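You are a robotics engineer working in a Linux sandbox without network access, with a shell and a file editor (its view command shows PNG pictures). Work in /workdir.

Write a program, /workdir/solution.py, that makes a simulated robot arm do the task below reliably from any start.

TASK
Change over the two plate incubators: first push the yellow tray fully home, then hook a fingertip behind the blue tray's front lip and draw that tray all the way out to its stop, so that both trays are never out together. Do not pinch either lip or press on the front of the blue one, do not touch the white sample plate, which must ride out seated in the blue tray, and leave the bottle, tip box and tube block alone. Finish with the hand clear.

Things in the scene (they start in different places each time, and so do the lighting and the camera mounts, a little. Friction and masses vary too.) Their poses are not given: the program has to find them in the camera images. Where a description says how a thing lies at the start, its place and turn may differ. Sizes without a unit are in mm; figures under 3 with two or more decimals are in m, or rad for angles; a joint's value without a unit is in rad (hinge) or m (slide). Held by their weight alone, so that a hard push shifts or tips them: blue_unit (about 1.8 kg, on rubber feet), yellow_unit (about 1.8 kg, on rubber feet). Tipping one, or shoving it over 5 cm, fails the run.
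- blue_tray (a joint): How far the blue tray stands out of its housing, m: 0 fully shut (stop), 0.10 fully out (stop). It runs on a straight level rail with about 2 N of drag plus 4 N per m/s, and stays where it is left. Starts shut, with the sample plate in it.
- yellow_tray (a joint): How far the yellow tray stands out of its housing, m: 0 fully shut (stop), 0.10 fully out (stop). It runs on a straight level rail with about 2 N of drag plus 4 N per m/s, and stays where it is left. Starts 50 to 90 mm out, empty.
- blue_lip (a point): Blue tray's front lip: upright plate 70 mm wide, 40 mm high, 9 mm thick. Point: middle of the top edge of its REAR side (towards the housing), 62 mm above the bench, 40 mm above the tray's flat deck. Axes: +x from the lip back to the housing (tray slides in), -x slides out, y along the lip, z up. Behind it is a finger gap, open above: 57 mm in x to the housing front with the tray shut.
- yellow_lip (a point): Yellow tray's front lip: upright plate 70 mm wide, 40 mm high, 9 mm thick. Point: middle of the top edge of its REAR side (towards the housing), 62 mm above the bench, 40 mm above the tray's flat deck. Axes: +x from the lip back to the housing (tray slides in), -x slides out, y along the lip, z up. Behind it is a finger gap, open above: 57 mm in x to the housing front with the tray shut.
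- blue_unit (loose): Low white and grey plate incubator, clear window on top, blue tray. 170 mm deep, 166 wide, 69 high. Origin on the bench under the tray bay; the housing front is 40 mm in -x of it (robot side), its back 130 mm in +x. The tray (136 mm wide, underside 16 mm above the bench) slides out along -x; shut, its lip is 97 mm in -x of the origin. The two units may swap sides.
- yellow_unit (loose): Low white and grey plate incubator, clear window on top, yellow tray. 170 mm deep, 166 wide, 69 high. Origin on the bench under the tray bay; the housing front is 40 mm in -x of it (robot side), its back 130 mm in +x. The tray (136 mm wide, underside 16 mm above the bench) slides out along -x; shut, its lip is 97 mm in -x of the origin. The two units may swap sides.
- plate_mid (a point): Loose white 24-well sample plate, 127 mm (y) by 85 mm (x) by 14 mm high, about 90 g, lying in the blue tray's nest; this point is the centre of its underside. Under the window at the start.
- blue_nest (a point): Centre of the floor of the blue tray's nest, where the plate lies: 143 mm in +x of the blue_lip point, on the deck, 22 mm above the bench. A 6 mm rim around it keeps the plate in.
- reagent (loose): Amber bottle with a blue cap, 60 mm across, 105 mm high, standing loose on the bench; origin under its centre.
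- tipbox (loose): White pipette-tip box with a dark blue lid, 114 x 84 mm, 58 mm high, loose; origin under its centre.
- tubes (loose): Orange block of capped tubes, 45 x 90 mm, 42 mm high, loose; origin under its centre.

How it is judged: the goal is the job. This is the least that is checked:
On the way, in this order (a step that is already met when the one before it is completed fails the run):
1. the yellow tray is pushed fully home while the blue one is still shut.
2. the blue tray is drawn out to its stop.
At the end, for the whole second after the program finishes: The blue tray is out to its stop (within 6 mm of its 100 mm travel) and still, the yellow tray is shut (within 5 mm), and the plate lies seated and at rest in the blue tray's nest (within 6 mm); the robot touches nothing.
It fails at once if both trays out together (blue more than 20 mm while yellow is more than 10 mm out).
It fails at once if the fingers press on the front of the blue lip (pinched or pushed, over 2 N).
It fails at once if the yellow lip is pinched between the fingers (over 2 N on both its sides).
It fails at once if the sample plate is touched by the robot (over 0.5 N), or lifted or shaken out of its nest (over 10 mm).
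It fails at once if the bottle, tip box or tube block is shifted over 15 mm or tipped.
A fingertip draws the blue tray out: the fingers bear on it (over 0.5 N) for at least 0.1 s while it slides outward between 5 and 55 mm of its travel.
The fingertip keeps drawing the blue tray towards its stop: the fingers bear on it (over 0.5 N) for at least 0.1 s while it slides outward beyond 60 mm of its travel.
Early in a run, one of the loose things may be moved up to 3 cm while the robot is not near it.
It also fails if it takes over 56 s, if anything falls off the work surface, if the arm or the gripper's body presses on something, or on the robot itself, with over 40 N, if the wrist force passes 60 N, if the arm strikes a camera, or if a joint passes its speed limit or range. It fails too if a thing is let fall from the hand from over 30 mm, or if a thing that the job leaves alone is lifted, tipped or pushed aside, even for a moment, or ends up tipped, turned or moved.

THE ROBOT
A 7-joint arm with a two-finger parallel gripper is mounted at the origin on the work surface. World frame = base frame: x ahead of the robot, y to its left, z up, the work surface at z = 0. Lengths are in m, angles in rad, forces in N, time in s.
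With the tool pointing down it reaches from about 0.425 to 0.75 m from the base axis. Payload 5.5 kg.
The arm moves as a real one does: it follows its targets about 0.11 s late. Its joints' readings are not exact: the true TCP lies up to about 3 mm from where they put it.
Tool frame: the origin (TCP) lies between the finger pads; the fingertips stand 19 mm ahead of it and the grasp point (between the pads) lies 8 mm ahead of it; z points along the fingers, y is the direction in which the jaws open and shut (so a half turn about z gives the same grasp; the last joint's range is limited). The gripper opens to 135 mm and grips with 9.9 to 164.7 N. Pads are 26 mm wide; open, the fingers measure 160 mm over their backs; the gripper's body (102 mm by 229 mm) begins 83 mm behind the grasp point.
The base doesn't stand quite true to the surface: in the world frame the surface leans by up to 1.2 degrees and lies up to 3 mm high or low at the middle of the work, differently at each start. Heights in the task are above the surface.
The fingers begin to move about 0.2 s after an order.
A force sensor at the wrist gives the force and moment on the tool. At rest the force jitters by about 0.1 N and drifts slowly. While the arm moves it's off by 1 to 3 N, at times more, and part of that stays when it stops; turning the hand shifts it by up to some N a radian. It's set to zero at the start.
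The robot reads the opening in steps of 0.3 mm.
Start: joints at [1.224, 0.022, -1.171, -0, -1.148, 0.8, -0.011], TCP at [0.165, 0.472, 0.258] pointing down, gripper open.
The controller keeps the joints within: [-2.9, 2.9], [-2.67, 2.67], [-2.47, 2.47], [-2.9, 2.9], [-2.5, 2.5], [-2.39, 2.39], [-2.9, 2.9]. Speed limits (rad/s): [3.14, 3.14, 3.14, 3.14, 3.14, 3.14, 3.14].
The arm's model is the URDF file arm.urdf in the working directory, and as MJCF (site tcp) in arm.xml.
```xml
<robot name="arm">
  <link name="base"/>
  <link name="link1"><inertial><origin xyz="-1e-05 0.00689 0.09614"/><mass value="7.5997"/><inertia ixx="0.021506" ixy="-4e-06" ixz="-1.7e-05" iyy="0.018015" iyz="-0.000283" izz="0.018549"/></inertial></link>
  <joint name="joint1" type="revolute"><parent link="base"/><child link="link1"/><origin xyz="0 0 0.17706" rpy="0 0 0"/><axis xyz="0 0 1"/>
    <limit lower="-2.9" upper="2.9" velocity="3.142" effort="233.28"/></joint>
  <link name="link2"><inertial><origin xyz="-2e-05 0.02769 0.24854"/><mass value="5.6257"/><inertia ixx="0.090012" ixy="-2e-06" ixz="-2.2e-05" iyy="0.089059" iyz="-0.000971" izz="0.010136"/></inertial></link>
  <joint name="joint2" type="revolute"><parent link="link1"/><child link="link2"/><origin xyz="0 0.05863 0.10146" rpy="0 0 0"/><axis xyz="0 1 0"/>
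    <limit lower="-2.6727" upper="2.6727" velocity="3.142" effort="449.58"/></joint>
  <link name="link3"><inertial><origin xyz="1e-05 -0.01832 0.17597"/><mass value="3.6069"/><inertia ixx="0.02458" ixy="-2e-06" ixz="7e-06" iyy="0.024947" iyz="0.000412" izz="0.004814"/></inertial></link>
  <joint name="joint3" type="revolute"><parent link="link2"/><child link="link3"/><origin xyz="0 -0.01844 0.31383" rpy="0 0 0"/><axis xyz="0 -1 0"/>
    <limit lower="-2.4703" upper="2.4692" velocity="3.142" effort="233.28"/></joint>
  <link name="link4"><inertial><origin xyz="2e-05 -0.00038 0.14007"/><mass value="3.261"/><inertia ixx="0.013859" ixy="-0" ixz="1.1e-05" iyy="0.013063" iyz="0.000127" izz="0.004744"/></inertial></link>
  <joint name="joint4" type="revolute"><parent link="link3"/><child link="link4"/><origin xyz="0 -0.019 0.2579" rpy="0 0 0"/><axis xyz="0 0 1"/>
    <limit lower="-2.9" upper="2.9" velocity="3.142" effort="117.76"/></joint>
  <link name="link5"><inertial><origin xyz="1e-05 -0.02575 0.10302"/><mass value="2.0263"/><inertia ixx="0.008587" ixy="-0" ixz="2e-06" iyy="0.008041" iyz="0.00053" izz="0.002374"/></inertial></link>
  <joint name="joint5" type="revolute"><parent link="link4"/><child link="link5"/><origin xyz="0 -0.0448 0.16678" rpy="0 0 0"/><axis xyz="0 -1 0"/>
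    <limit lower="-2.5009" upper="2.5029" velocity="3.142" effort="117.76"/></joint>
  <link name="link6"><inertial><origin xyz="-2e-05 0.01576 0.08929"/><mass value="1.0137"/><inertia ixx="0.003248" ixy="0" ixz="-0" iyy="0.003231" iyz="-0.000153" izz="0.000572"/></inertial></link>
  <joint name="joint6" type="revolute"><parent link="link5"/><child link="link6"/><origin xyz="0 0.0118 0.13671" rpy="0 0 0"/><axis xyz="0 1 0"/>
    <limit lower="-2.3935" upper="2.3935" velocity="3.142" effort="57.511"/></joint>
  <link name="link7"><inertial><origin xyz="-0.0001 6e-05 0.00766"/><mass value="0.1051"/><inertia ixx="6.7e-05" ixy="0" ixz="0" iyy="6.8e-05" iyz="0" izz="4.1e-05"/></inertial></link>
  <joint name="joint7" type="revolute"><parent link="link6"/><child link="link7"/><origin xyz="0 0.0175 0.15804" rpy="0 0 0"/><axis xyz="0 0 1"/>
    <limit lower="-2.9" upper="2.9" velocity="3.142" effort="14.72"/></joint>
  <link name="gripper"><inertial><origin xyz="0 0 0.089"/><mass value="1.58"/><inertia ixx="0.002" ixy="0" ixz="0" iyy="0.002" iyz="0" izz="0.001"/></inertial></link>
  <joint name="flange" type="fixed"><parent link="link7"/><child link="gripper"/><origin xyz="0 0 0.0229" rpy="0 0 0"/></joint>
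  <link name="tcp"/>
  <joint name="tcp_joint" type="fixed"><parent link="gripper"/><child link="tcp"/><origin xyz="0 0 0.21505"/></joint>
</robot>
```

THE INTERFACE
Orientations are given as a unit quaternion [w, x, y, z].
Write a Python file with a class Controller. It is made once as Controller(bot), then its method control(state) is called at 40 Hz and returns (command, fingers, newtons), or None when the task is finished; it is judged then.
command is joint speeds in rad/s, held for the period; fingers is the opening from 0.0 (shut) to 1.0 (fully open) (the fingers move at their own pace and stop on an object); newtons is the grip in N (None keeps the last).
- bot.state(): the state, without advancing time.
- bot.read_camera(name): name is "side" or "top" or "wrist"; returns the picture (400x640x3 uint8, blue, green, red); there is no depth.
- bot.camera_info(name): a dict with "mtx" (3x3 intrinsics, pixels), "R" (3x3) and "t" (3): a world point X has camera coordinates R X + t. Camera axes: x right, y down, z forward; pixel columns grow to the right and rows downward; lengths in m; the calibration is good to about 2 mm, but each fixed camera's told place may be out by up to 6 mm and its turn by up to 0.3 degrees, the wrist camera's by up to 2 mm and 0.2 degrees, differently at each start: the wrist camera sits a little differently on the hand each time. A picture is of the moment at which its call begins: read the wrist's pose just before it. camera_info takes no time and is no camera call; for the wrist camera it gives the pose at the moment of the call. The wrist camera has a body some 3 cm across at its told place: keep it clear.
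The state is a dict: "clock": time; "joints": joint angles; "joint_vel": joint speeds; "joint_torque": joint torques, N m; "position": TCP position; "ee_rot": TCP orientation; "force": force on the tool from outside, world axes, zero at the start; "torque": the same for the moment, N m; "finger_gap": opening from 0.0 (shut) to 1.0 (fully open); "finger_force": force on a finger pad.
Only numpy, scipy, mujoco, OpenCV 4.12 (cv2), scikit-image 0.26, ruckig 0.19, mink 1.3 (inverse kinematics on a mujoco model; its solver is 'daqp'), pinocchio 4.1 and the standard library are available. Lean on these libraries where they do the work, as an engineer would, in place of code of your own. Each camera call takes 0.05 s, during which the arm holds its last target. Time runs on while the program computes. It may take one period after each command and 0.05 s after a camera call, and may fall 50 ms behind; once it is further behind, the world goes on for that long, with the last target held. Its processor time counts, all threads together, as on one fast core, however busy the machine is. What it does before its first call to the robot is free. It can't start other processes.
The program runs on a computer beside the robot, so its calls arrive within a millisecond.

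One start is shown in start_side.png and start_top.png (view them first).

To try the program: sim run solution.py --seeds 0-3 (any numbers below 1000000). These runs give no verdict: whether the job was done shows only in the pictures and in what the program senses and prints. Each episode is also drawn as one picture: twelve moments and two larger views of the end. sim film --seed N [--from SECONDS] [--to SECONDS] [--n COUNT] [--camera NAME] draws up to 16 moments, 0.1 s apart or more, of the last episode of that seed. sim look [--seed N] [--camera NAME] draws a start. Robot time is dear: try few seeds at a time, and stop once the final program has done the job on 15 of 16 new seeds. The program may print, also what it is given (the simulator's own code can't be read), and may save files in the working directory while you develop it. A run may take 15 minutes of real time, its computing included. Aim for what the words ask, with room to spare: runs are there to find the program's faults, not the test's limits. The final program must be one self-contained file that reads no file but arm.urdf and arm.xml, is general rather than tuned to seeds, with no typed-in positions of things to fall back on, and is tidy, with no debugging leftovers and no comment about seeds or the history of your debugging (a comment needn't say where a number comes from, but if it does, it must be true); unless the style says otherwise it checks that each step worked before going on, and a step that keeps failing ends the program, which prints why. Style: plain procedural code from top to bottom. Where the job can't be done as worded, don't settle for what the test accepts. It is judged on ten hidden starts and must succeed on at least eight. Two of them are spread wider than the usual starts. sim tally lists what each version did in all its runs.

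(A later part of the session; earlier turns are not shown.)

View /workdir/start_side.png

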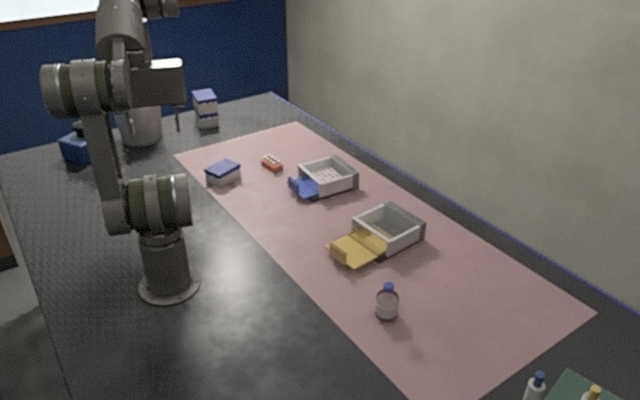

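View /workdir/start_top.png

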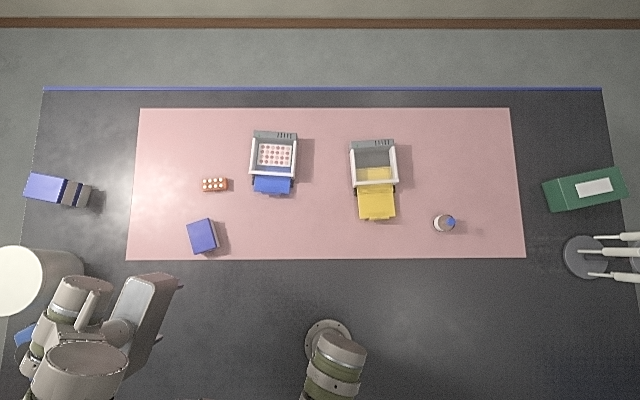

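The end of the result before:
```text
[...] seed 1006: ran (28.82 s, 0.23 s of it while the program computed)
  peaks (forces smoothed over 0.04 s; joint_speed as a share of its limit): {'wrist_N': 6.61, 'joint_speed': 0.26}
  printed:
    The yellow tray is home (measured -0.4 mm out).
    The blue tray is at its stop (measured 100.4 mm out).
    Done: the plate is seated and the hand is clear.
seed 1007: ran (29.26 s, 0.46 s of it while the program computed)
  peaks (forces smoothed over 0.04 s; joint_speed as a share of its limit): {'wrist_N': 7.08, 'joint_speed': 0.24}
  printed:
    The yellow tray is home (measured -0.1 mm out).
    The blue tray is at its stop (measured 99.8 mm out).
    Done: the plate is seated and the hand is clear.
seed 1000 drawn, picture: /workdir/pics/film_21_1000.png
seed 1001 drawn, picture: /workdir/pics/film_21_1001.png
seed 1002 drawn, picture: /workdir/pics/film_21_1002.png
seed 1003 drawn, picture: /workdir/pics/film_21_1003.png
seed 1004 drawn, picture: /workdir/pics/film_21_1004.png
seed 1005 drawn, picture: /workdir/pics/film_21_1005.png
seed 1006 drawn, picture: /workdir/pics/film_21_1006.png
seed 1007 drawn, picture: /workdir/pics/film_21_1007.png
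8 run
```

```bash
cd /workdir; sim run solution.py --seeds 1008-1015 | grep -v drawn; sim film --seed 1007 --from 16 --to 28 --n 12 --camera wrist; python3 -c "
import cv2,numpy as np,glob
I=[cv2.imread(glob.glob(f'pics/film_*_{s}.png')[0]) for s in range(1000,1016)]
I=[cv2.resize(i[675:],(640,240),interpolation=cv2.INTER_AREA) for i in [glob.os and i for i in I]]
I+= [I[0]*0]*2
cv2.imwrite('m.png',np.vstack([np.hstack(I[3*k:3*k+3]) for k in range(6)]))"; ls -t pics | head -3
```

View /workdir/m.png

```text
seed 1008: ran (28.98 s, 0.31 s of it while the program computed)
  peaks (forces smoothed over 0.04 s; joint_speed as a share of its limit): {'wrist_N': 6.44, 'joint_speed': 0.32}
  printed:
    The yellow tray is home (measured 0.1 mm out).
    The blue tray is at its stop (measured 99.7 mm out).
    Done: the plate is seated and the hand is clear.
seed 1009: ran (29.85 s, 0.42 s of it while the program computed)
  peaks (forces smoothed over 0.04 s; joint_speed as a share of its limit): {'wrist_N': 6.66, 'joint_speed': 0.32}
  printed:
    The yellow tray is home (measured -0.4 mm out).
    The blue tray is at its stop (measured 99.7 mm out).
    Done: the plate is seated and the hand is clear.
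seed 1010: ran (28.22 s, 0.23 s of it while the program computed)
  peaks (forces smoothed over 0.04 s; joint_speed as a share of its limit): {'wrist_N': 6.16, 'joint_speed': 0.28}
  printed:
    The yellow tray is home (measured -0.3 mm out).
    The blue tray is at its stop (measured 99.8 mm out).
    Done: the plate is seated and the hand is clear.
seed 1011: ran (29.21 s, 0.28 s of it while the program computed)
  peaks (forces smoothed over 0.04 s; joint_speed as a share of its limit): {'wrist_N': 5.88, 'joint_speed': 0.29}
  printed:
    The yellow tray is home (measured -0.1 mm out).
    The blue tray is at its stop (measured 99.8 mm out).
    Done: the plate is seated and the hand is clear.
seed 1012: ran (29.43 s, 0.33 s of it while the program computed)
  peaks (forces smoothed over 0.04 s; joint_speed as a share of its limit): {'wrist_N': 5.24, 'joint_speed': 0.3}
  printed:
    The yellow tray is home (measured 0.2 mm out).
    The blue tray is at its stop (measured 99.6 mm out).
    Done: the plate is seated and the hand is clear.
seed 1013: ran (30.43 s, 0.43 s of it while the program computed)
  peaks (forces smoothed over 0.04 s; joint_speed as a share of its limit): {'wrist_N': 6.05, 'joint_speed': 0.29}
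  printed:
    The yellow tray is home (measured 1.2 mm out).
    The blue tray is at its stop (measured 99.7 mm out).
    Done: the plate is seated and the hand is clear.
seed 1014: ran (28.42 s, 0.25 s of it while the program computed)
  peaks (forces smoothed over 0.04 s; joint_speed as a share of its limit): {'wrist_N': 6.07, 'joint_speed': 0.35}
  printed:
    The yellow tray is home (measured 0.4 mm out).
    The blue tray is at its stop (measured 99.5 mm out).
    Done: the plate is seated and the hand is clear.
seed 1015: ran (29.57 s, 0.44 s of it while the program computed)
  peaks (forces smoothed over 0.04 s; joint_speed as a share of its limit): {'wrist_N': 6.92, 'joint_speed': 0.25}
  printed:
    The yellow tray is home (measured -0.6 mm out).
    The blue tray is at its stop (measured 99.6 mm out).
    Done: the plate is seated and the hand is clear.
8 run
picture: /workdir/pics/part_0_1007.png
part_0_1007.png
film_29_1015.png
film_29_1014.png
```

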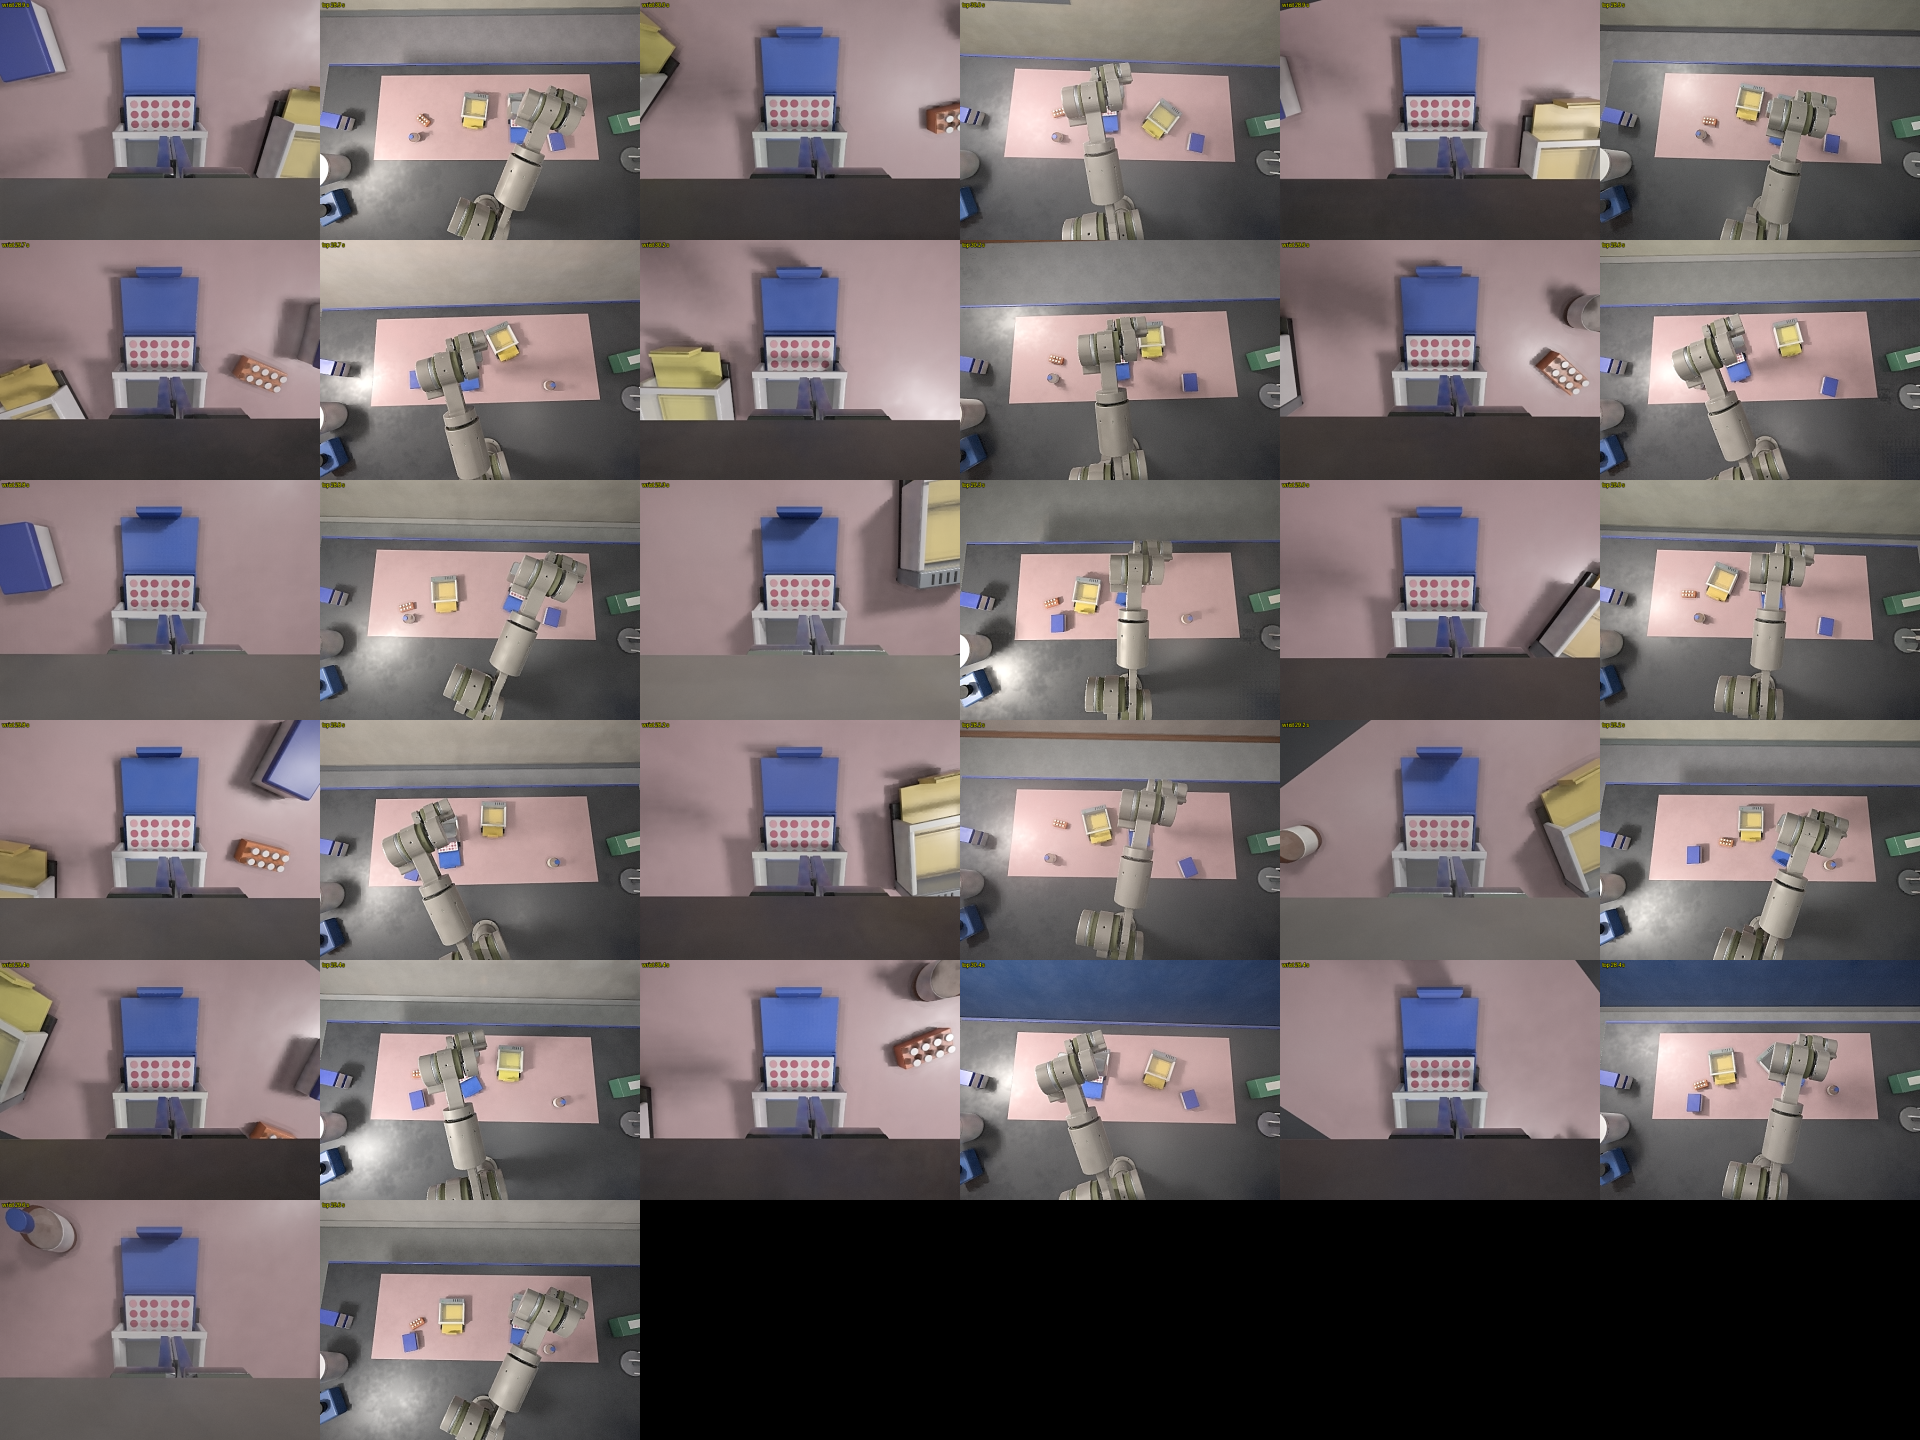

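```bash
cd /workdir; for s in $(seq 1000 1015); do sim look --seed $s --camera top; done | awk '{print $2}' > l.txt; python3 -c "
import cv2,numpy as np,glob
V=[]
for s,f in zip(range(1000,1016),open('l.txt').read().split()):
    a=cv2.imread(f);b=cv2.imread(glob.glob(f'pics/film_*_{s}.png')[0])[675:,600:]
    a=cv2.resize(a,(720,450))[:,60:660] ;best=None
    b2=b
    full=cv2.resize(cv2.imread(f),b.shape[1::-1])
    a=min((a,full),key=lambda x:np.abs(x.astype(int)-b).mean())
    V.append(cv2.addWeighted(a,.5,b,.5,0)[100:320,60:540])
cv2.imwrite('m.png',np.vstack([np.hstack(V[4*k:4*k+4]) for k in range(4)]))"; sim tally; sed -n '/^# -* motion/,$p' solution.py; awk 'length>100' solution.py
```

View /workdir/m.png

View /workdir/pics/part_0_1007.png

```text
version 1, probe0.py: 1 runs, on seeds 1; peak wrist force 0 N, highest fall 0 mm, largest shift of a thing to be left alone 0 mm
version 2, probe1.py: 2 runs, on seeds 3-4; peak wrist force 2 N, highest fall 0 mm, largest shift of a thing to be left alone 0 mm
version 3, dev.py: 3 runs, on seeds 3,28,39; peak wrist force 9 N, highest fall 0 mm, largest shift of a thing to be left alone 0 mm
version 4, dev.py: 5 runs, on seeds 3,11,24,35,41; peak wrist force 7 N, highest fall 0 mm, largest shift of a thing to be left alone 0 mm
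version 5, fault.py: 2 runs, on seeds 18,47; peak wrist force 17 N, highest fall 0 mm, largest shift of a thing to be left alone 0 mm
version 6, solution.py as it stands: 16 runs, on seeds 1000-1015; peak wrist force 7 N, highest fall 0 mm, largest shift of a thing to be left alone 0 mm
# ---------------------------------------------------------------- motion

def make_arm(bot):
    """Set up the inverse kinematics and the hand's commanded pose."""
    model = mujoco.MjModel.from_xml_path("arm.xml")
    config = mink.Configuration(model, bot.state()["joints"])
    posture = mink.PostureTask(model, cost=np.array([0, 1, 1, 1, 1, 1, 0]) * 2e-3)
    posture.set_target_from_configuration(config)
    speed_limits = {model.joint(i).name: MAX_JOINT_SPEED for i in range(model.njnt)}
    tcp = config.get_transform_frame_to_world("tcp", "site")
    tool_x = tcp.rotation().as_matrix()[:, 0]
    hand = np.r_[tcp.translation(), np.arctan2(-tool_x[1], -tool_x[0])]
    return SimpleNamespace(
        bot=bot, config=config, posture=posture, hand=hand,
        forces=deque([bot.state()["force"]], maxlen=3),
        task=mink.FrameTask("tcp", "site", position_cost=1.0, orientation_cost=0.5),
        limits=[mink.ConfigurationLimit(model), mink.VelocityLimit(model, speed_limits)],
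        camera_offset=to_frame(hand, camera_position(bot.camera_info("wrist"))))


def command_hand(arm, hand):
    """The command that takes the arm's target to the given hand pose in one period."""
    rotation = mink.SO3.from_rpy_radians(0, np.pi, hand[3])
    arm.task.set_target(mink.SE3.from_rotation_and_translation(rotation, hand[:3]))
    speeds = mink.solve_ik(arm.config, [arm.task, arm.posture], PERIOD, "daqp",
                           damping=1e-5, limits=arm.limits)
    arm.config.integrate_inplace(speeds, PERIOD)
    arm.hand = hand
    return speeds, 0.0, GRIP


def tick(arm, hand):
    """Spend one period going to the given hand pose, then read the wrist force."""
    yield command_hand(arm, hand)
    arm.forces.append(arm.bot.state()["force"])


def wrist_force(arm):
    return np.mean(arm.forces, axis=0)


def settle(arm, seconds=0.3):
    for _ in range(round(seconds / PERIOD)):
        yield from tick(arm, arm.hand)


def move(arm, goal, speed, max_force=np.inf):
    """Move the hand in a straight line; return True if it stopped on resistance.

    Resistance is the rise, since the move began, of the force against the motion.
    """
    start, step = arm.hand, goal - arm.hand
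    distance = np.linalg.norm(step[:3])
    length = max(distance, 0.3 * abs(step[3]), 1e-6)
    direction = step[:3] / max(distance, 1e-6)
    request = ruckig.InputParameter(1)
    request.target_position = [length]
    request.max_velocity, request.max_acceleration, request.max_jerk = [speed], [0.8], [6.0]
    profile = ruckig.Trajectory(1)
    ruckig.Ruckig(1).calculate(request, profile)

    rest_force = wrist_force(arm)
    for time in np.arange(PERIOD, profile.duration + PERIOD, PERIOD):
        done = profile.at_time(min(time, profile.duration))[0][0] / length
        yield from tick(arm, start + done * step)
        if (rest_force - wrist_force(arm)) @ direction > max_force:
            return True
    return False


def slid_to(tray, opening):
    """The pose that the tray has at another opening."""
    return np.r_[to_world(tray, [tray[4] - opening, 0, 0]), tray[3], opening]


def hand_at(tray, x, height):
    """The hand pose on the tray's centre line, `x` behind the lip's rear side."""
    return np.r_[to_world(tray, [x, 0, height]), tray[3]]


def viewpoint(arm, tray):
    """The hand pose that puts the wrist camera over the front of the deck."""
    camera_x = 0.025 + tray[4] / 4
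    tcp = to_world(tray, [camera_x - arm.camera_offset[0], -arm.camera_offset[1], LOOK_HEIGHT])
    tcp[:2] *= min(1.0, MAX_REACH / np.linalg.norm(tcp[:2]))
    return np.r_[tcp, tray[3]]


def slide(arm, tray, stop_x, sense):
    """Run the lowered fingers along the rail, creeping at the end, until the stop is felt."""
    near_stop = hand_at(tray, stop_x - sense * CREEP_ZONE, WORK_HEIGHT)
    past_stop = hand_at(tray, stop_x + sense * CREEP_ZONE, WORK_HEIGHT)
    free_force = wrist_force(arm)
    if (yield from move(arm, near_stop, SLIDE_SPEED, JAM_FORCE)):
        print("The tray resisted before its stop.")
        return
    yield from settle(arm)
    direction = sense * np.array([np.cos(tray[3]), np.sin(tray[3]), 0])
    drag_to_come = np.clip(DRAG - (free_force - wrist_force(arm)) @ direction, 0, DRAG)
    if not (yield from move(arm, past_stop, CREEP_SPEED, drag_to_come + STOP_FORCE)):
        print("The stop was not felt.")


def stroke(arm, tray, opening):
    """Lower the fingers beside the lip, slide the tray to an end stop and lift them away.

    The fingers push on the lip's front to shut the tray and pull on its back to open it.
    Returns the pose that the tray should have now, going by how far the fingers came.
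    """
    if arm.bot.state()["clock"] > LAST_STROKE_TIME:
        raise StepFailed("there is no time left for another try")
    if opening == 0:
        sense, contact_x = 1, -LIP_THICKNESS - FINGER_HALF_WIDTH
    else:
        sense, contact_x = -1, FINGER_HALF_WIDTH
    entry_x = contact_x - sense * CLEARANCE
    yield from move(arm, hand_at(tray, entry_x, LOOK_HEIGHT), TRANSIT_SPEED)
    yield from move(arm, hand_at(tray, entry_x, HOVER_HEIGHT), NEAR_SPEED)
    yield from settle(arm)
    if (yield from move(arm, hand_at(tray, entry_x, WORK_HEIGHT), SLIDE_SPEED, BUMP_FORCE)):
        print("The fingers met something on the way down.")
        yield from move(arm, hand_at(tray, entry_x, LOOK_HEIGHT), NEAR_SPEED)
        return tray
    yield from settle(arm)
    yield from slide(arm, tray, contact_x + tray[4] - opening, sense)
    end_x = to_frame(tray, arm.hand[:3])[0]
    exit_x = end_x - sense * CLEARANCE
    yield from move(arm, hand_at(tray, exit_x, WORK_HEIGHT), SLIDE_SPEED)
    yield from settle(arm, 0.15)
    yield from move(arm, hand_at(tray, exit_x, LOOK_HEIGHT), NEAR_SPEED)
    return slid_to(tray, np.clip(tray[4] + contact_x - end_x, 0, TRAVEL))


# ---------------------------------------------------------------- the job

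def take_picture(bot, name):
    camera = bot.camera_info(name)
    return bot.read_camera(name), camera


def survey(bot, colour):
    """A tray's rough pose, from the top camera, anywhere within the arm's reach ahead."""
    for _ in range(ATTEMPTS):
        match, tray = search_tray(*take_picture(bot, "top"), colour, (0.55, 0.0), 0.40,
                                  np.radians(np.arange(-60, 61, 6)))
        if match >= MIN_MATCH:
            return tray
    raise StepFailed(f"the top camera cannot find the {colour} tray")


def measure(arm, colour, tray):
    """Look at a tray from above where it is thought to be and return its exact pose.

    Only the yellow tray's opening is measured against the housing's bar: on the blue tray
    the white plate can pass for the bar, so its opening is handed on unchanged.
    """
    with_bar = colour == "yellow"
    for _ in range(ATTEMPTS + 1):
        yield from move(arm, viewpoint(arm, tray), TRANSIT_SPEED)
        yield from settle(arm, 0.4)
        image, camera = take_picture(arm.bot, "wrist")
        match, rough = search_tray(image, camera, colour, tray[:2], 0.10,
                                   tray[3] + np.radians(np.arange(-20, 21, 4)))
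        if match < MIN_MATCH:
            continue
        if not with_bar:
            rough[4] = tray[4]
        share, fitted = fit_tray(image, camera, colour, rough, with_bar)
        if share < MIN_EDGE_SHARE or abs(fitted[2]) > 0.02:
            tray = rough
            continue
        shift, turn = np.linalg.norm(fitted[:2] - tray[:2]), abs(fitted[3] - tray[3])
        tray = fitted
        if shift < 0.02 and turn < 0.1:  # otherwise look again, squarely
            return tray
    raise StepFailed(f"the wrist camera cannot measure the {colour} tray")


def push_yellow_home(arm, tray):
    """Push the yellow tray until it is seen to be shut."""
    tray = yield from measure(arm, "yellow", tray)
    for _ in range(ATTEMPTS):
        tray = yield from stroke(arm, tray, 0.0)
        tray = yield from measure(arm, "yellow", tray)
        if tray[4] < TOLERANCE:
            print(f"The yellow tray is home (measured {1000 * tray[4]:.1f} mm out).")
            return
    raise StepFailed(f"the yellow tray still stands {1000 * tray[4]:.0f} mm out")


def draw_blue_out(arm, tray):
    """Pull the blue tray, which starts shut, until its lip has come the full travel."""
    shut = yield from measure(arm, "blue", np.r_[tray[:4], 0.0])
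    tray = shut
    for _ in range(ATTEMPTS):
        tray = yield from stroke(arm, tray, TRAVEL)
        tray = yield from measure(arm, "blue", tray)
        tray[4] = -to_frame(shut, tray[:3])[0]
        if tray[4] > TRAVEL - TOLERANCE:
            print(f"The blue tray is at its stop (measured {1000 * tray[4]:.1f} mm out).")
            return tray
    raise StepFailed(f"the blue tray was not found at its stop ({1000 * tray[4]:.0f} mm out)")


def change_over(bot):
    """The whole job, as a generator of commands."""
    arm = make_arm(bot)
    try:
        yellow = survey(bot, "yellow")
        blue = survey(bot, "blue")
        yield from push_yellow_home(arm, yellow)
        blue = yield from draw_blue_out(arm, blue)
        if not plate_is_seated(*take_picture(bot, "wrist"), blue):
            raise StepFailed("the sample plate is not seen seated in its nest")
        print("Done: the plate is seated and the hand is clear.")
    except StepFailed as reason:
        print(f"Stopped: {reason}.")


class Controller:
    def __init__(self, bot):
        self.commands = change_over(bot)

    def control(self, state):
        return next(self.commands, None)
```

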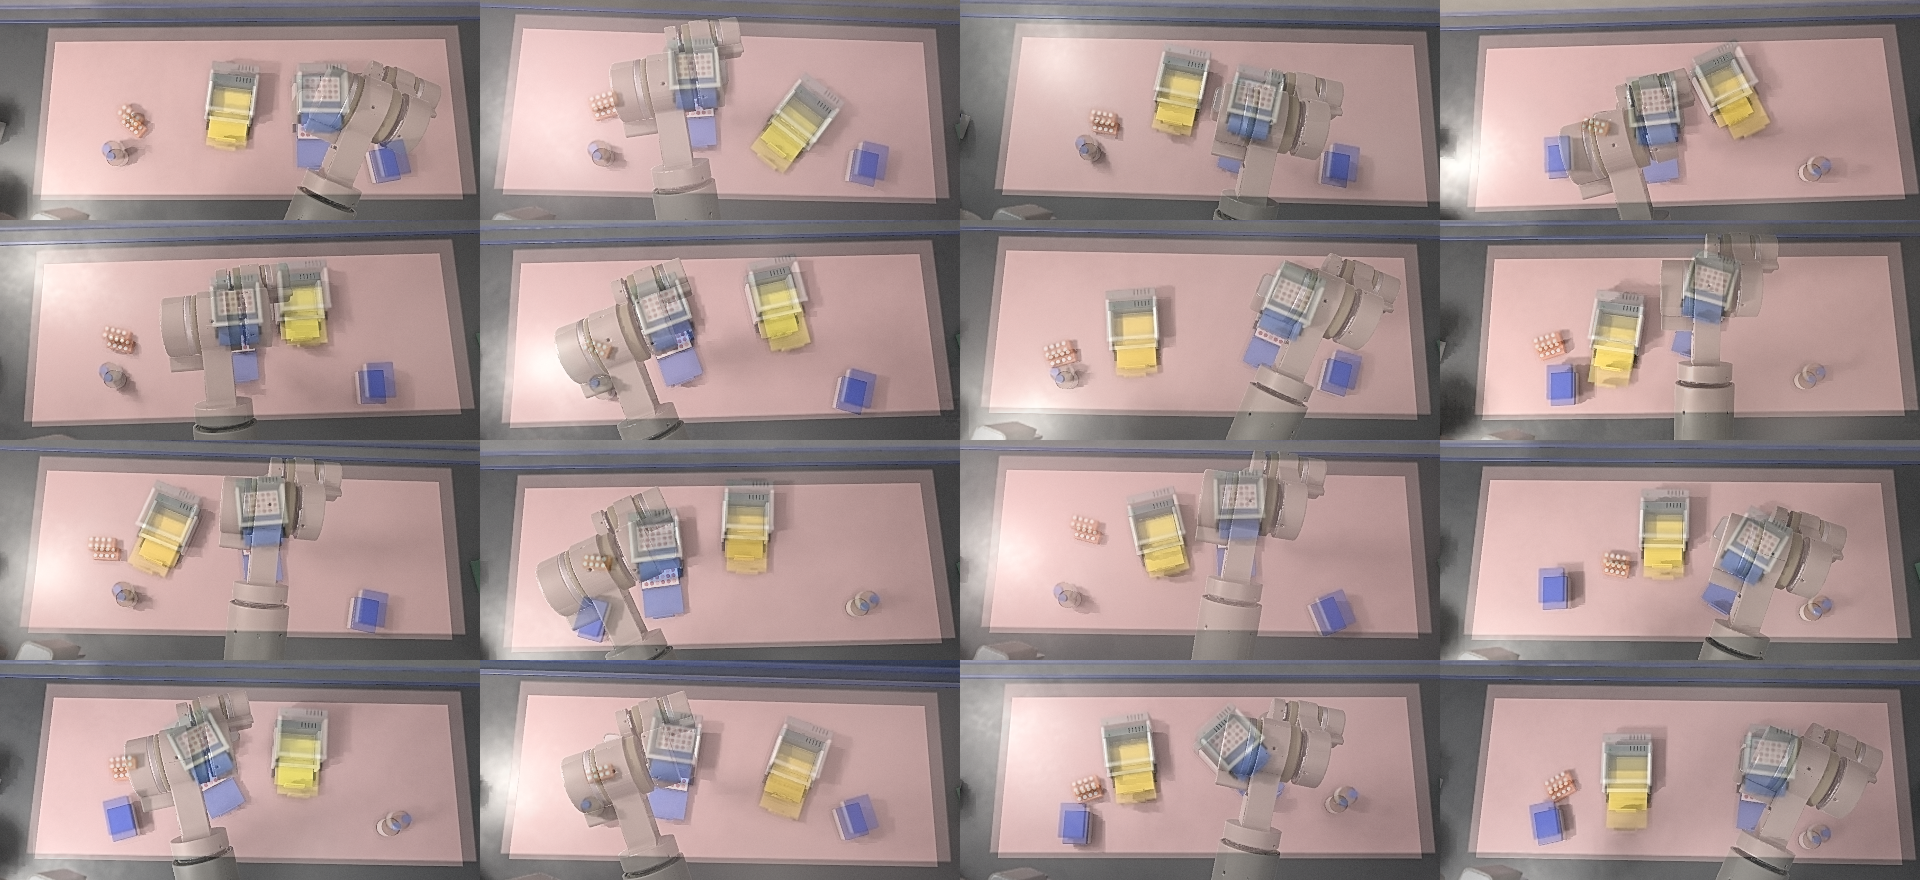

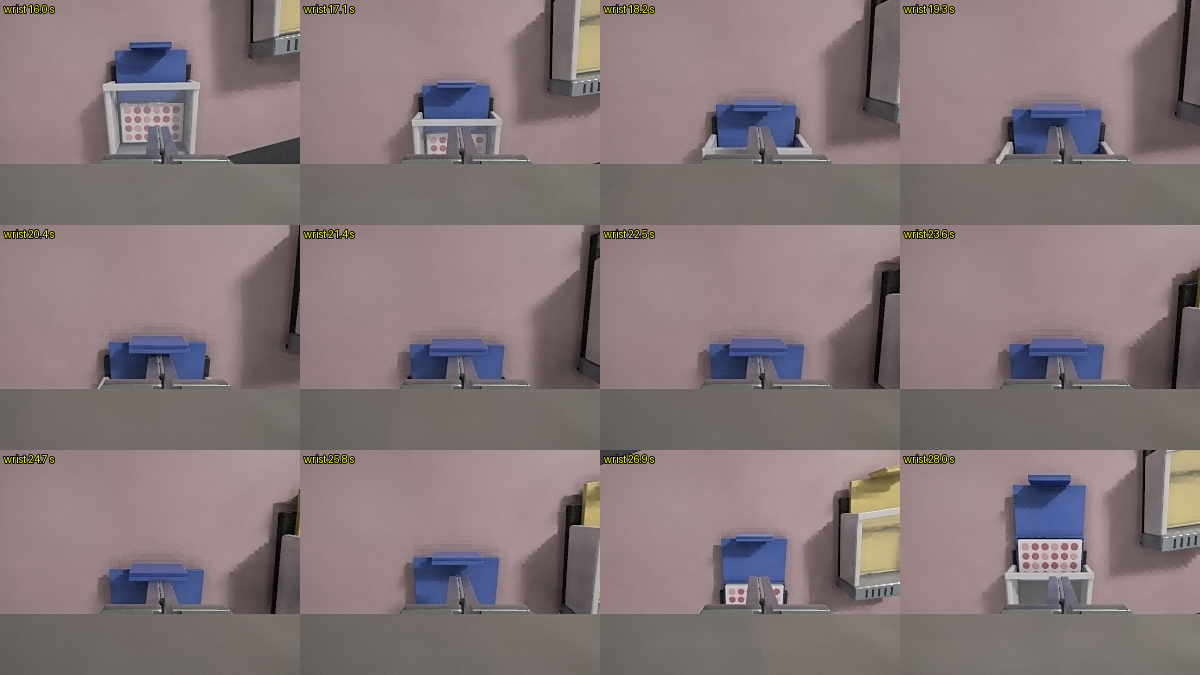

